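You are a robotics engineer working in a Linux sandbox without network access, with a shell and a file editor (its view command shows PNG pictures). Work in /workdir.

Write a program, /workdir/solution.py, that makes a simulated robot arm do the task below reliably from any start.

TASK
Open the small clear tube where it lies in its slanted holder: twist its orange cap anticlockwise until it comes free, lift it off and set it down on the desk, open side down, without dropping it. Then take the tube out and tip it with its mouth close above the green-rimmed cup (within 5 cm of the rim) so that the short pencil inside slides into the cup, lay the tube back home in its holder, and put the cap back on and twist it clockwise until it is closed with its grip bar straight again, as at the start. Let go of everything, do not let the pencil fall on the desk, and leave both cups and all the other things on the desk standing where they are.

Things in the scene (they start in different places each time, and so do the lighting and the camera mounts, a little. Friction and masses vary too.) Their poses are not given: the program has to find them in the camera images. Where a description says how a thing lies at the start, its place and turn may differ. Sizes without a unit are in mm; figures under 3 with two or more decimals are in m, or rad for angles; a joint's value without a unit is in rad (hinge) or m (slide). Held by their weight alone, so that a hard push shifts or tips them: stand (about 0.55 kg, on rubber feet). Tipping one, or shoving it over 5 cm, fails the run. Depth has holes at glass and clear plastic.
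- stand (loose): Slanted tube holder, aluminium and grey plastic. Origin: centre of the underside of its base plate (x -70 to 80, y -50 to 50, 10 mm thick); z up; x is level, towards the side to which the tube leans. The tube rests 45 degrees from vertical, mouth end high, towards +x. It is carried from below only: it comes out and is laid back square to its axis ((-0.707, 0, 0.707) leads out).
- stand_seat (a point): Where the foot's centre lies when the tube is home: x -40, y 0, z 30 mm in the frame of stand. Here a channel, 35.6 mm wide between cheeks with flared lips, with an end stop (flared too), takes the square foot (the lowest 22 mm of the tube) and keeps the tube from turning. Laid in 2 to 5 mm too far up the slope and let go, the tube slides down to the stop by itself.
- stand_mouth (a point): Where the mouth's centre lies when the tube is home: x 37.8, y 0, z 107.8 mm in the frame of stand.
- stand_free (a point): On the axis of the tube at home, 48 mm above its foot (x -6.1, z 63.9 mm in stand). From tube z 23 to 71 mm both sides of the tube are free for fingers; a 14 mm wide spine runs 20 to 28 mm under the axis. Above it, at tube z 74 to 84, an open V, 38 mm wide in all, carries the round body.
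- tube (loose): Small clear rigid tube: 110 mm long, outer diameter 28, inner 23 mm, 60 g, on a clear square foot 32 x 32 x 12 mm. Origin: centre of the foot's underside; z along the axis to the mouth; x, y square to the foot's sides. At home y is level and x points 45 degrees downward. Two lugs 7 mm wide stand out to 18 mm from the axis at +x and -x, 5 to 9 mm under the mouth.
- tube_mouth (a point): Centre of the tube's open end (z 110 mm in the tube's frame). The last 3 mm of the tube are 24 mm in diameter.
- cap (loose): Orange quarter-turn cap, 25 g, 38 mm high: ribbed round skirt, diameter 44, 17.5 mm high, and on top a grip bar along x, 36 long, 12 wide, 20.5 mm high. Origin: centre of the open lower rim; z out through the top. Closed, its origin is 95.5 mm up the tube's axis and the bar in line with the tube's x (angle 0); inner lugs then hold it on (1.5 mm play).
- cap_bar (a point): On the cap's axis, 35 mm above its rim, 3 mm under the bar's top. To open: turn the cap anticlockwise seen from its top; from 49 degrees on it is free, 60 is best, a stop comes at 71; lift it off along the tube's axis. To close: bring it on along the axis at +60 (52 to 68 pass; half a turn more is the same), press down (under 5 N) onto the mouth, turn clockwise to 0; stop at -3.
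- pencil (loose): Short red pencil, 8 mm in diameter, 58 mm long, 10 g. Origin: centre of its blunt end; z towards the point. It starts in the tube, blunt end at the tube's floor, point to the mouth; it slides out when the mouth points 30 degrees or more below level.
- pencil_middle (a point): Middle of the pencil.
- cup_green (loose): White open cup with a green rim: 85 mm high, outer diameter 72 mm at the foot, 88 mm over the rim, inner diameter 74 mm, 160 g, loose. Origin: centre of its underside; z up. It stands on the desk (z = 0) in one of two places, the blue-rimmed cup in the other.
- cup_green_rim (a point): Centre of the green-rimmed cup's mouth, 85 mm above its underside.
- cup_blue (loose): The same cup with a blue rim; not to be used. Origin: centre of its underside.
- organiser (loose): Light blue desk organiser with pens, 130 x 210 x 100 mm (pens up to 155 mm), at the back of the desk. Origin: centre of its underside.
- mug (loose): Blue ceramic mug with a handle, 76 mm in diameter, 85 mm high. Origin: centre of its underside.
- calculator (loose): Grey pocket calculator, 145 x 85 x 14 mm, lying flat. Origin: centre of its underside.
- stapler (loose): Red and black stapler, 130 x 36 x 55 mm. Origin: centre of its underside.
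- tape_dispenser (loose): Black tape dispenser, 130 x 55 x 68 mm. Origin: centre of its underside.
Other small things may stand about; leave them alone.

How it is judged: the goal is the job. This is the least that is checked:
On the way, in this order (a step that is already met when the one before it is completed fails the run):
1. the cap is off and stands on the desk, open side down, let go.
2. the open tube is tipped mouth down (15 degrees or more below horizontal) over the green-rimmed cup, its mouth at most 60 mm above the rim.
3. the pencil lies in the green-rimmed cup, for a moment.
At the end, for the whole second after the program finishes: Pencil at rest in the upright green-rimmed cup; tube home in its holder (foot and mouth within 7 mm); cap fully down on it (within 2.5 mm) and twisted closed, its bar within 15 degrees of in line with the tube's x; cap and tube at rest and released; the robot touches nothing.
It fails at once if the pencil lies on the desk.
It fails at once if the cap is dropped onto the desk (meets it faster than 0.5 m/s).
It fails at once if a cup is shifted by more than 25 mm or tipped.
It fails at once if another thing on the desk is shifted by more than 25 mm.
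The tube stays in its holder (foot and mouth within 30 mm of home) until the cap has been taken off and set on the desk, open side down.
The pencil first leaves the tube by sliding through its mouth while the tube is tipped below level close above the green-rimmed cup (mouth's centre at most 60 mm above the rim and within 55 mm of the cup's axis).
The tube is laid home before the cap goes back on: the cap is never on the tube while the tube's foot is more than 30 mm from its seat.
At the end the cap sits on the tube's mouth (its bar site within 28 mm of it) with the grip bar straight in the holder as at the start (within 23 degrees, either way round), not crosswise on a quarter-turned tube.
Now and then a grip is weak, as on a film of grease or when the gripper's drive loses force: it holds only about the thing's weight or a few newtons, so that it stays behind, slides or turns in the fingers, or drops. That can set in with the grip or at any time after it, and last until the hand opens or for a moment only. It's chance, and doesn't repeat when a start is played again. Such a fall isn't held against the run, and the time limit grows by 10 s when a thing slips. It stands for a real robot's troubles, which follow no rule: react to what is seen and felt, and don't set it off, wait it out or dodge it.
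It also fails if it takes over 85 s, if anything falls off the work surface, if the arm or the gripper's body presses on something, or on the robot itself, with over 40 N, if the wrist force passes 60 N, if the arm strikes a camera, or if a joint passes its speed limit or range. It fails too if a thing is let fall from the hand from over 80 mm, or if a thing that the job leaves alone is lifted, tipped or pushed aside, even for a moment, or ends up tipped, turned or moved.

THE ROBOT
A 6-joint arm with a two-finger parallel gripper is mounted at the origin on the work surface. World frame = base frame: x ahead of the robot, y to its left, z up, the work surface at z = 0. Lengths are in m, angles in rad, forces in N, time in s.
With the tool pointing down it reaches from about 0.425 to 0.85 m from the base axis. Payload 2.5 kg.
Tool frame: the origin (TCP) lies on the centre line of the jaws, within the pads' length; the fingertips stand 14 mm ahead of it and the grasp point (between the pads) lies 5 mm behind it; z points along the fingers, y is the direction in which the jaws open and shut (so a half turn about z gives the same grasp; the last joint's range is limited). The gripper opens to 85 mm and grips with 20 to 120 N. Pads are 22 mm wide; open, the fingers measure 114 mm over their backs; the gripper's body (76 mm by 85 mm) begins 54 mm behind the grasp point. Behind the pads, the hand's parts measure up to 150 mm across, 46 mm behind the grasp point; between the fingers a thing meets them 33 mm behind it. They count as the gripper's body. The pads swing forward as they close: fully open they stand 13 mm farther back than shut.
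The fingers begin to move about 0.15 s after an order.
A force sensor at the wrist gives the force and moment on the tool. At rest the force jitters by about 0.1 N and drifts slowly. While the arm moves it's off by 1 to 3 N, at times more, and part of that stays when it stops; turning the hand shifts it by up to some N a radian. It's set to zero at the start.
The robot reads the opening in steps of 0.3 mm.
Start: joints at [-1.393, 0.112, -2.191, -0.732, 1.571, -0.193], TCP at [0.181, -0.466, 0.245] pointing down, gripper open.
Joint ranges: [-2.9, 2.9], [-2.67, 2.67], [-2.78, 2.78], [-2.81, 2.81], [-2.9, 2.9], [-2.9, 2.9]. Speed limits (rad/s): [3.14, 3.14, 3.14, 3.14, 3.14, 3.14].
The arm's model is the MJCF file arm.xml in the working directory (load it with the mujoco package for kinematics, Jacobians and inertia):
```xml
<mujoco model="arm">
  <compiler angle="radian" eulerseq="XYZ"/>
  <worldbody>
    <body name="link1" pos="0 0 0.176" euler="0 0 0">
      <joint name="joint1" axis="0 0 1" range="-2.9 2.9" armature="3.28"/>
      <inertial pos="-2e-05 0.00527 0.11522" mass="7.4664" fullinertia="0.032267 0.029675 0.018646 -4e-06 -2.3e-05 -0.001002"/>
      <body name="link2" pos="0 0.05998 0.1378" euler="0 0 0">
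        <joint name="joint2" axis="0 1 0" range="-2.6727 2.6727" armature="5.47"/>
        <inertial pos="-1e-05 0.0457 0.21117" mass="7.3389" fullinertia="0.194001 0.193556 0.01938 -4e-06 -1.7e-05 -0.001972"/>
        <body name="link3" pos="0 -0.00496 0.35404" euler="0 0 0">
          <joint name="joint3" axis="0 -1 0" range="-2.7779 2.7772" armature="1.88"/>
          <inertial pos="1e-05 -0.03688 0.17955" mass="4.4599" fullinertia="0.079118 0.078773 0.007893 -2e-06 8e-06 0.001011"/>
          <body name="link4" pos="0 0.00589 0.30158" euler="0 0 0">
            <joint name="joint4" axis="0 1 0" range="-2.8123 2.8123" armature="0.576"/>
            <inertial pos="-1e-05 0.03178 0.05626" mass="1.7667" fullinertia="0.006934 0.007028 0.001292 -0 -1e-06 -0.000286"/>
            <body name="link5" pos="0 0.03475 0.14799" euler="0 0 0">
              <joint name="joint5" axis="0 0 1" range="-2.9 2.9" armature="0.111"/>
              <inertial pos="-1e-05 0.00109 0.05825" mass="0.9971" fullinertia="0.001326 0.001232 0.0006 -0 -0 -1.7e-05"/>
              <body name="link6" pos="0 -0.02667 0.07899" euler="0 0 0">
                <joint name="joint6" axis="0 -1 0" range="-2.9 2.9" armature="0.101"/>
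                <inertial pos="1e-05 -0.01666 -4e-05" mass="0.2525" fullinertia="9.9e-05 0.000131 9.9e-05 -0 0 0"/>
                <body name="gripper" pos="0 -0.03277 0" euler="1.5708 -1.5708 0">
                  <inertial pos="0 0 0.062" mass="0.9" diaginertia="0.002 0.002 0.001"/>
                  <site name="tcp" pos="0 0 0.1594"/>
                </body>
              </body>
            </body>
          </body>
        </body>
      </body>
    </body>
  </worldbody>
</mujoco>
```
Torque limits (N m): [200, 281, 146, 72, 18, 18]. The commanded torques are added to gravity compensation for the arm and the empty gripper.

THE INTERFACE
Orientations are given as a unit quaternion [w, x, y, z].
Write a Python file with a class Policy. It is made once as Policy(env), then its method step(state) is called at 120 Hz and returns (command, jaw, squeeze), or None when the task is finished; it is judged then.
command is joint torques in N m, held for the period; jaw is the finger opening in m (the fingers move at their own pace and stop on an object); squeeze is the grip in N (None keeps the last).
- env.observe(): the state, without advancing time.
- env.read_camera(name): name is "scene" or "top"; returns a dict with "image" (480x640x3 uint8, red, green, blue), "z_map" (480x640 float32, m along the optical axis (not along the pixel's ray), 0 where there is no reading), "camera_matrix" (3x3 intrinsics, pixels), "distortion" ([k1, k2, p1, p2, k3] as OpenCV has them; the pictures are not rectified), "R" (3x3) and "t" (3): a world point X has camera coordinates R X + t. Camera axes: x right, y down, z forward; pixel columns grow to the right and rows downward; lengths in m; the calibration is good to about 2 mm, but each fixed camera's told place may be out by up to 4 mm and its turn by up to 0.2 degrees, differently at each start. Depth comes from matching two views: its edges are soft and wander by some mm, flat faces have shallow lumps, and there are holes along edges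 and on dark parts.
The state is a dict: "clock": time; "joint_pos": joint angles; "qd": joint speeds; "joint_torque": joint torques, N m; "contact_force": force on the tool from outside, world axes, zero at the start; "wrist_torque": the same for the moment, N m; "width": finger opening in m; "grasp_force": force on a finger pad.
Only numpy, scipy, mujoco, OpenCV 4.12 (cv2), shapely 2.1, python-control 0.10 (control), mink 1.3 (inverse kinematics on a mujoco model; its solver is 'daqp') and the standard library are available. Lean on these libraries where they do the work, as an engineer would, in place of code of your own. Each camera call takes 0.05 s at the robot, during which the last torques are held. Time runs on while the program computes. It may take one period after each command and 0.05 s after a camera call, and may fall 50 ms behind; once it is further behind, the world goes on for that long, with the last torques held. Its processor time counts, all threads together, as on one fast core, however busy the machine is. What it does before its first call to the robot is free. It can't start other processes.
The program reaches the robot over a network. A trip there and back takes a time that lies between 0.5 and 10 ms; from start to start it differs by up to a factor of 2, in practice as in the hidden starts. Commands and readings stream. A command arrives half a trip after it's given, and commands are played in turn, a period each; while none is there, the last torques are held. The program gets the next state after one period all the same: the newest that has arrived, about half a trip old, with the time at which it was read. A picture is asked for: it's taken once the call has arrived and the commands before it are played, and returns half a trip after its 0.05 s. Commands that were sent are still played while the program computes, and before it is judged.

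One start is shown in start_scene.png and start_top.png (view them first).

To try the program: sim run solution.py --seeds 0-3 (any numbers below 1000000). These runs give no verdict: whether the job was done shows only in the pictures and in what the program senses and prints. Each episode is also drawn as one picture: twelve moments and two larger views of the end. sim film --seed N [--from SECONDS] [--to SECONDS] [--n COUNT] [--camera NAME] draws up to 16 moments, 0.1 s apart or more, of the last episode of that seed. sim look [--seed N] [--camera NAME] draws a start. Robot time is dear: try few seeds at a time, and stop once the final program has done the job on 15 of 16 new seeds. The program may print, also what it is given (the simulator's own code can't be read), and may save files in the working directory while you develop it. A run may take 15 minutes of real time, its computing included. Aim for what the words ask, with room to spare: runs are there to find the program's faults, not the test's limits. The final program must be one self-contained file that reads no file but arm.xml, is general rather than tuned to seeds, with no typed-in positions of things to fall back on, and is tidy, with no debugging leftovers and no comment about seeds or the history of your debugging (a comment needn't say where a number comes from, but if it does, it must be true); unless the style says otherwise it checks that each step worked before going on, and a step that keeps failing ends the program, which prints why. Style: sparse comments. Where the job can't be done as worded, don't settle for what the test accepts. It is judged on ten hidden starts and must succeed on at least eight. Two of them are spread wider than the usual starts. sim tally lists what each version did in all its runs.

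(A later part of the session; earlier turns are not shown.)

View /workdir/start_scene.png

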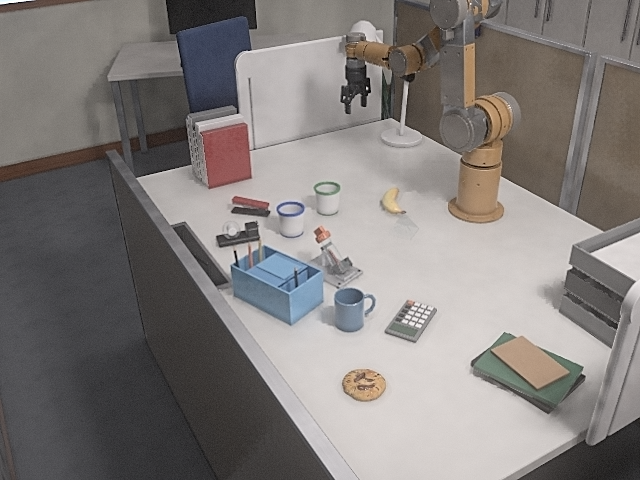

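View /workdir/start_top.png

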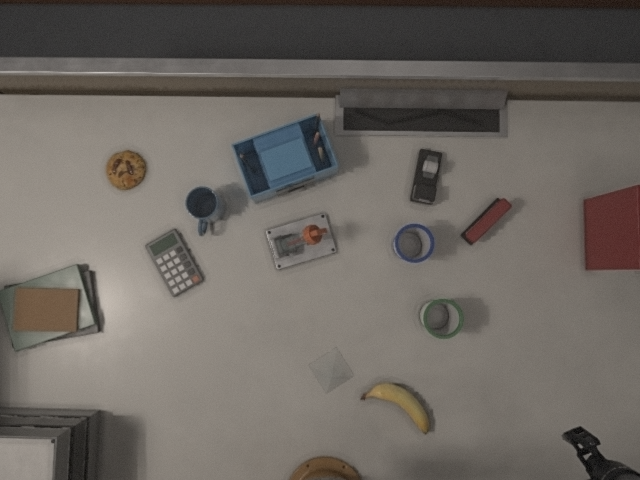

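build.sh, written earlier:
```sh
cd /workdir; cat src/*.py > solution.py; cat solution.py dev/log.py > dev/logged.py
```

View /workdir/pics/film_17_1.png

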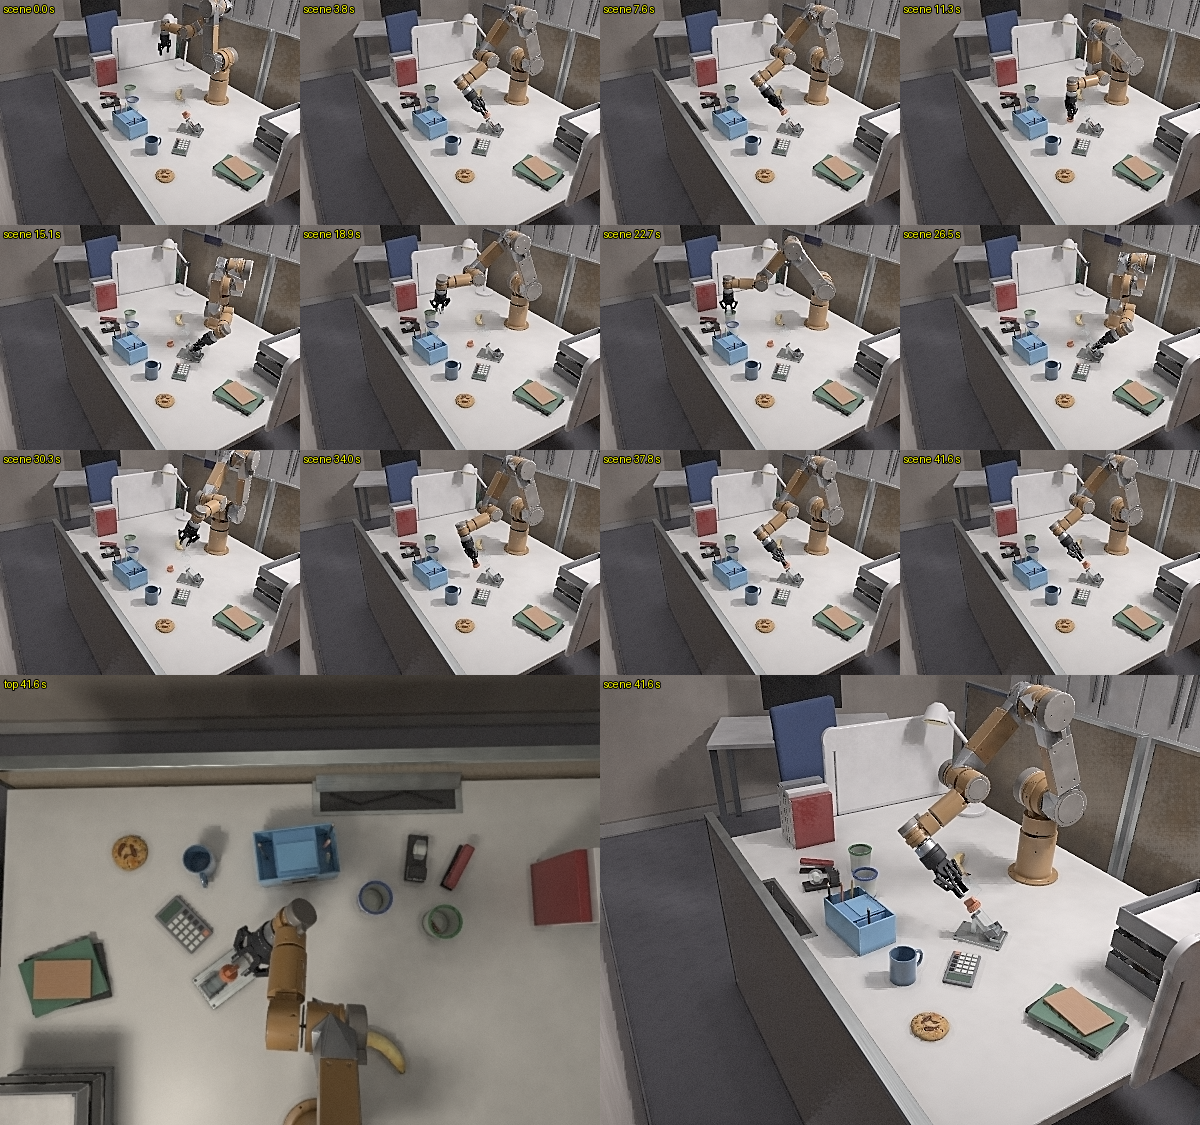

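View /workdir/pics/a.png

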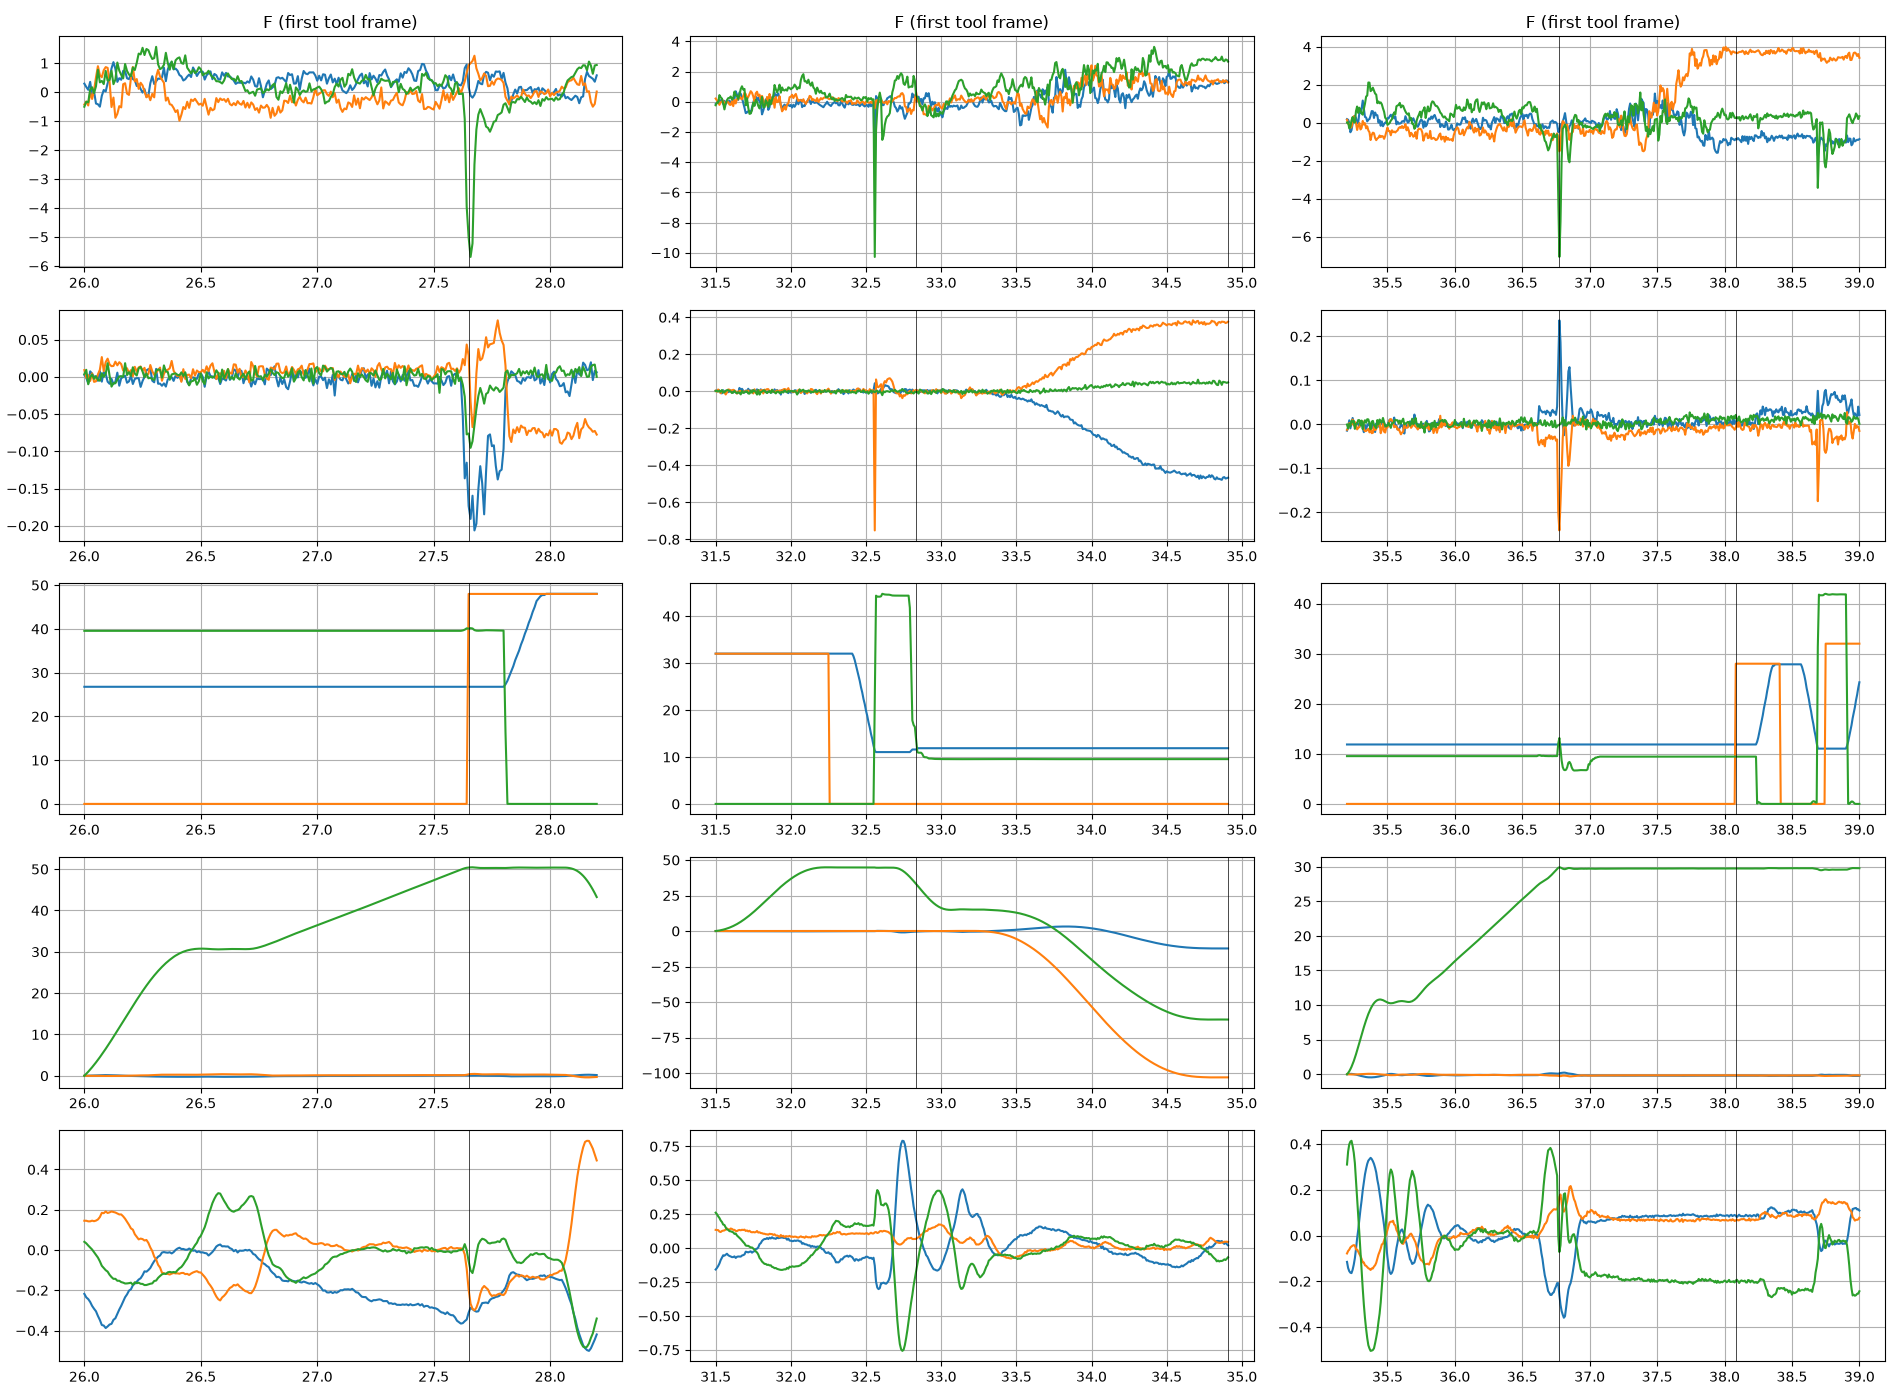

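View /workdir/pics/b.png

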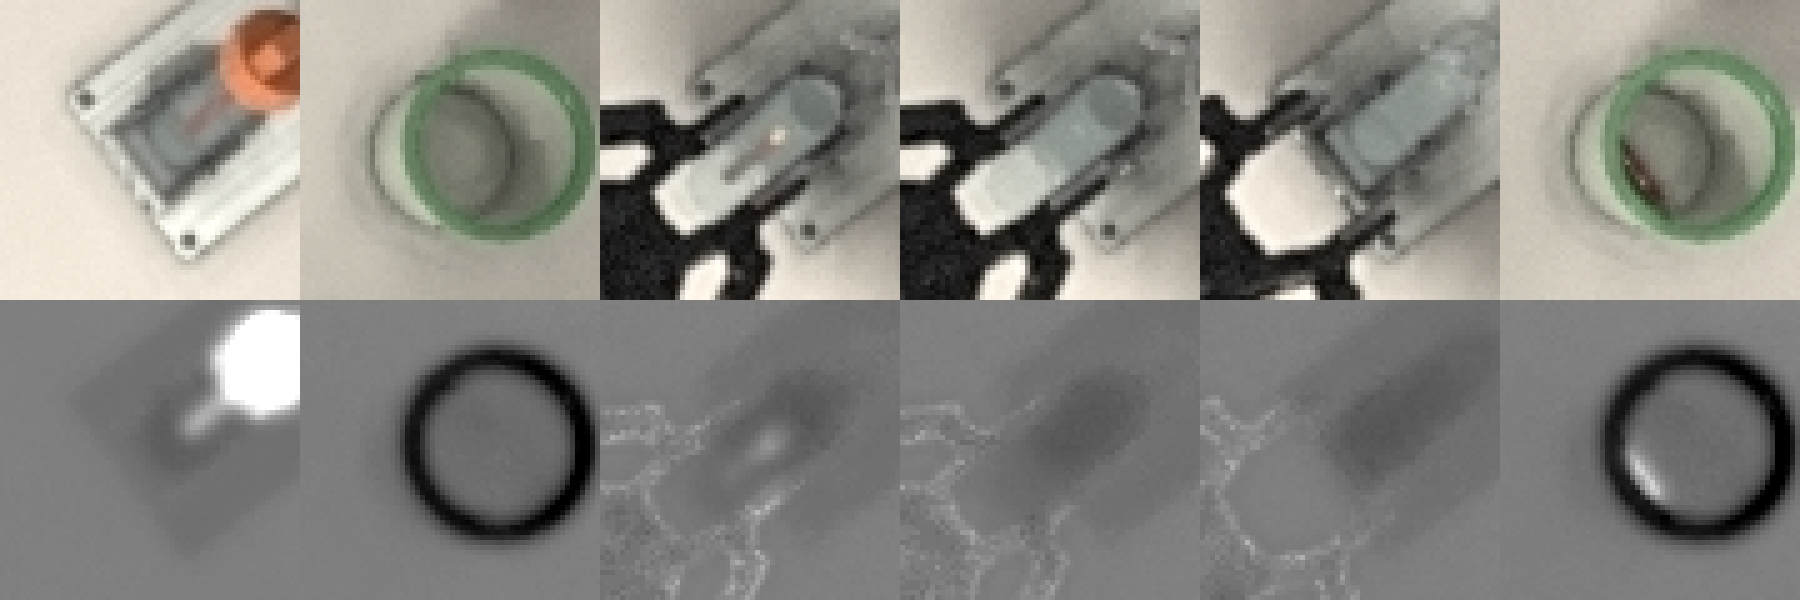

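```bash
cd /workdir; cat > dev/ed.py <<'E'
def edit(f,*pairs):
    f='/workdir/src/'+f;s=open(f).read()
    for p in pairs:
        if len(p)==2:
            assert s.count(p[0])==1,(s.count(p[0]),p[0]);s=s.replace(*p)
        else:
            a=s.index(p[0]);b=s.index(p[1],a);s=s[:a]+p[2]+s[b:]
    open(f,'w').write(s)
E
python - <<'E'
import sys;sys.path.insert(0,'dev');from ed import edit
edit('b_vision.py',("    def red(self):","    def green(self)",""),
("def redness(","def find_cup",'''def pencil_contrast(top, tube):
    """How much redder the pencil's place in the tube is than the glass beside it."""
    line, left, right = (top.sample(top.colours[0], apply(tube, grid([0.006], [y], np.arange(0.022, 0.066, 0.003)))).mean()
                         for y in (0, -0.009, 0.009))
    return line - (left + right) / 2


def reddened(top, earlier, points):
    """How much redder the reddest few of these points have become."""
    now, then = (view.sample(view.colours[0], points) for view in (top, earlier))
    return np.sort(np.minimum(now - then, now + 0.01))[-8:].mean()


'''))
edit('d_motion.py',("        if self.held and self.weak and self.squeeze","\n    def command",""),
("self.jaw, self.squeeze = 0.085, SQUEEZE","self.jaw = 0.085"),("self.jaw, self.squeeze\n","self.jaw, SQUEEZE\n"),
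("self.held, self.load, self.squeeze = None, NOTHING, SQUEEZE","self.held, self.load = None, NOTHING"),
("    def travel(self, goal):\n","    def travel(self, goal):\n        if norm(self.hand - goal) < 1e-3:\n            return\n"))
edit('e_task.py',
("            views = yield from self.look()\n            if not views[0].hidden(self.cap","    def bare_spots",'''        else:
            yield from self.tidy_cap()
        if self.tube_home:
            yield from self.pause()
            self.jaw = TUBE_JAW
            yield from self.travel(self.home @ self.plan_tube_grip([self.home])[1] @ shift(z=-0.055))
        views = yield from self.look()
        if views[0].hidden(self.cap[:3, 3]):
            yield from self.park(heading(self.cap[:, 3]) + 0.9)
            views = yield from self.look()
        if not self.confirm_cap(views):
            raise Setback("the cap does not stand where it was put")
        if self.tube_home and not self.confirm_tube(views):
            raise Setback("the tube has been pulled out of place")

'''),
("        top, _ = yield from self.look()\n        inside","        if not self.poured:\n            raise",""),
("            before = self.pencil_redness(views[0], grip)\n","            contrast = pencil_contrast(views[0], self.hand @ inv(grip))\n"),
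("            after = self.pencil_redness(","    def lay_tube",'''            self.poured = self.pencil_has_gone((yield from self.look())[0], self.hand @ inv(grip), contrast)
            if self.poured:
                break
        return grip

    def pencil_has_gone(self, top, tube, contrast):
        steps = np.arange(-0.12, 0.12, 0.0025)
        around = grid(steps, steps, [0])
        radius = norm(around, axis=1)
        first = self.first_views[0]
        self.say(f"DBG pencil {contrast:.4f} {pencil_contrast(top, tube):.4f} cup {reddened(top, first, self.cup + around[radius < 0.036]):.3f} {top.hidden(self.cup)}")
        if not top.hidden(self.cup) and reddened(top, first, self.cup + around[radius < 0.036]) > 0.025:
            return True
        if pencil_contrast(top, tube) > max(0.5 * contrast, 0.004):
            self.say("the pencil has not come out")
            return False
        beside = self.cup * [1, 1, 0] + around[radius > 0.05]
        beside = beside[(self.desk.room(beside[:, :2]) > 0.01) & (norm(beside - self.cap[:3, 3], axis=1) > 0.045)
                        & (top.sample(top.screens(self.cup).astype(np.float32), beside) == 0)]
        if len(beside) and reddened(top, first, beside) > 0.07:
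            raise Failure("the pencil has missed the cup")
        self.say("the pencil has left the tube, but the inside of the cup is not in full view")
        return True

'''),
("                if norm(self.hand - self.home @ HOVER @ grip) > 1e-3:\n                    yield from self.travel","                yield from self.travel"))
E
sh build.sh; sim run dev/logged.py --seeds 5; sim run dev/logged.py --seeds 2-4
```

```text
seed 5: ran (1.63 s)
  peaks (forces smoothed over 0.04 s; joint_speed as a share of its limit): {'wrist_N': 1.31, 'joint_speed': 0.03}
  printed:
      0.0 s  giving up: the cap is out of the arm's reach
    log 400_259
seed 5 drawn, picture: /workdir/pics/film_18_5.png
1 run
seed 2: ran (77.68 s, 0.32 s of it while the program computed)
  peaks (forces smoothed over 0.04 s; joint_speed as a share of its limit): {'wrist_N': 4.85, 'joint_speed': 0.61}
  printed:
      0.0 s  holder at [0.579 0.195], -104 degrees; green cup at [ 0.59  -0.253]
    log 579_195
      5.4 s  DBG touch 2.5 -5.2 pitch 0
      7.7 s  DBG held cap 1.2 0.2 [0.46 0.54] 2
     14.7 s  DBG cap 1.9 3.7 [0.77 0.48] 5
     14.7 s  DBG tube 2.4 0.2 [0.9  0.59] 14
     14.7 s  the cap stands on the desk
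     16.7 s  DBG tube side -0.4
     18.0 s  DBG held tube 0.9 1.5 [0.84 0.49] 7
     19.9 s  DBG held tube 0.9 1.3 [0.28 0.74] 1
     24.9 s  DBG pencil 0.0183 -0.0017 cup 0.109 False
     25.1 s  DBG held tube 0.8 0.7 [0.86 0.5 ] 4
     27.2 s  DBG tube short 0.6
     28.1 s  DBG tube 2.6 0.5 [0.89 0.57] 9
     28.1 s  the pencil is in the cup and the tube is home
     36.2 s  DBG held cap 4.8 2.5 [0.46 0.56] 36
     39.4 s  the cap would not go on
     40.4 s  DBG tube 2.8 0.2 [0.89 0.84] 12
     40.4 s  DBG cap 1.2 0.5 [0.28 0.72] 3
     41.9 s  DBG tube 2.8 0.4 [0.89 0.85] 11
     41.9 s  tube at [0.583 0.233 0.03 ] along [-0.17 -0.69  0.71], cap at [0.429 0.156 0.   ] along [-0. -0.  1.]
     52.1 s  DBG held cap 1.0 2.3 [0.47 0.54] 3
     53.6 s  DBG cap on 4.8
     54.9 s  DBG cap on 4.8
     55.5 s  DBG cap on 15.1
     56.8 s  DBG cap on 4.9
     59.8 s  the cap would not go on
     60.9 s  DBG tube 3.1 0.3 [0.89 0.85] 11
     60.9 s  DBG cap 2.9 0.1 [0.39 0.68] 10
     62.4 s  DBG tube 2.7 0.3 [0.89 0.85] 8
     62.4 s  tube at [0.583 0.233 0.03 ] along [-0.17 -0.69  0.71], cap at [0.431 0.154 0.   ] along [ 0.01 -0.01  1.  ]
     71.8 s  DBG held cap 0.9 2.4 [0.45 0.53] 2
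     73.5 s  DBG cap on 0.2
     76.1 s  DBG cap 1.1 4.1 [0.6  0.66] 5
     76.1 s  DBG tube 3.3 0.4 [0.57 0.73] 8
     76.1 s  the cap is closed
seed 3: ran (39.4 s)
  peaks (forces smoothed over 0.04 s; joint_speed as a share of its limit): {'wrist_N': 5.8, 'joint_speed': 0.57}
  printed:
      0.0 s  holder at [0.443 0.102], -103 degrees; green cup at [ 0.518 -0.296]
    log 442_101
      5.3 s  DBG touch -1.5 -0.9 pitch 0
      7.6 s  DBG held cap 1.3 6.1 [0.45 0.46] 5
     14.3 s  DBG cap 1.3 0.7 [0.77 0.72] 4
     14.3 s  DBG tube 2.8 0.2 [0.9  0.57] 7
     14.3 s  the cap stands on the desk
     16.3 s  DBG tube side -0.5
     17.6 s  DBG held tube 0.9 0.0 [0.79 0.55] 3
     19.2 s  DBG held tube 1.9 1.1 [0.21 0.73] 3
     23.9 s  DBG pencil 0.0241 -0.0020 cup 0.125 False
     24.1 s  DBG held tube 1.4 0.4 [0.8  0.56] 4
     26.2 s  DBG tube short 0.5
     27.2 s  DBG tube 2.6 0.3 [0.9  0.55] 8
     27.2 s  the pencil is in the cup and the tube is home
     33.4 s  DBG held cap 1.8 5.6 [0.46 0.49] 7
     35.1 s  DBG cap on 0.2
     37.8 s  DBG cap 1.5 1.7 [0.6 0.7] 3
     37.8 s  DBG tube 3.5 0.5 [0.59 0.73] 9
     37.8 s  the cap is closed
seed 4: ran (44.13 s, 0.05 s of it while the program computed)
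  peaks (forces smoothed over 0.04 s; joint_speed as a share of its limit): {'wrist_N': 4.14, 'joint_speed': 0.57}
  printed:
      0.0 s  holder at [0.497 0.188], -119 degrees; green cup at [ 0.561 -0.22 ]
    log 497_187
      5.7 s  DBG touch -0.5 1.9 pitch 0
      8.0 s  DBG held cap 0.6 3.8 [0.4  0.52] 4
     15.3 s  DBG cap 1.1 1.0 [0.72 0.5 ] 2
     15.3 s  DBG tube 1.4 0.5 [0.76 0.38] 3
     15.3 s  the cap stands on the desk
     17.4 s  DBG tube side -0.5
     18.6 s  DBG held tube 0.4 1.6 [0.4  0.34] 2
     21.8 s  DBG held tube 2.4 4.1 [0.22 0.49] 9
     28.2 s  DBG pencil 0.0028 0.0021 cup 0.124 False
     28.4 s  DBG held tube 0.4 1.0 [0.42 0.29] 1
     30.5 s  DBG tube short 0.5
     31.4 s  DBG tube 1.6 0.3 [0.76 0.41] 3
     31.4 s  the pencil is in the cup and the tube is home
     38.2 s  DBG held cap 0.2 6.4 [0.45 0.52] 3
     39.9 s  DBG cap on 0.1
     42.5 s  DBG cap 1.6 0.7 [0.6  0.53] 7
     42.5 s  DBG tube 4.4 0.5 [0.58 0.72] 18
     42.5 s  the cap is closed
seed 2 drawn, picture: /workdir/pics/film_21_2.png
seed 3 drawn, picture: /workdir/pics/film_21_3.png
seed 4 drawn, picture: /workdir/pics/film_21_4.png
3 run
```

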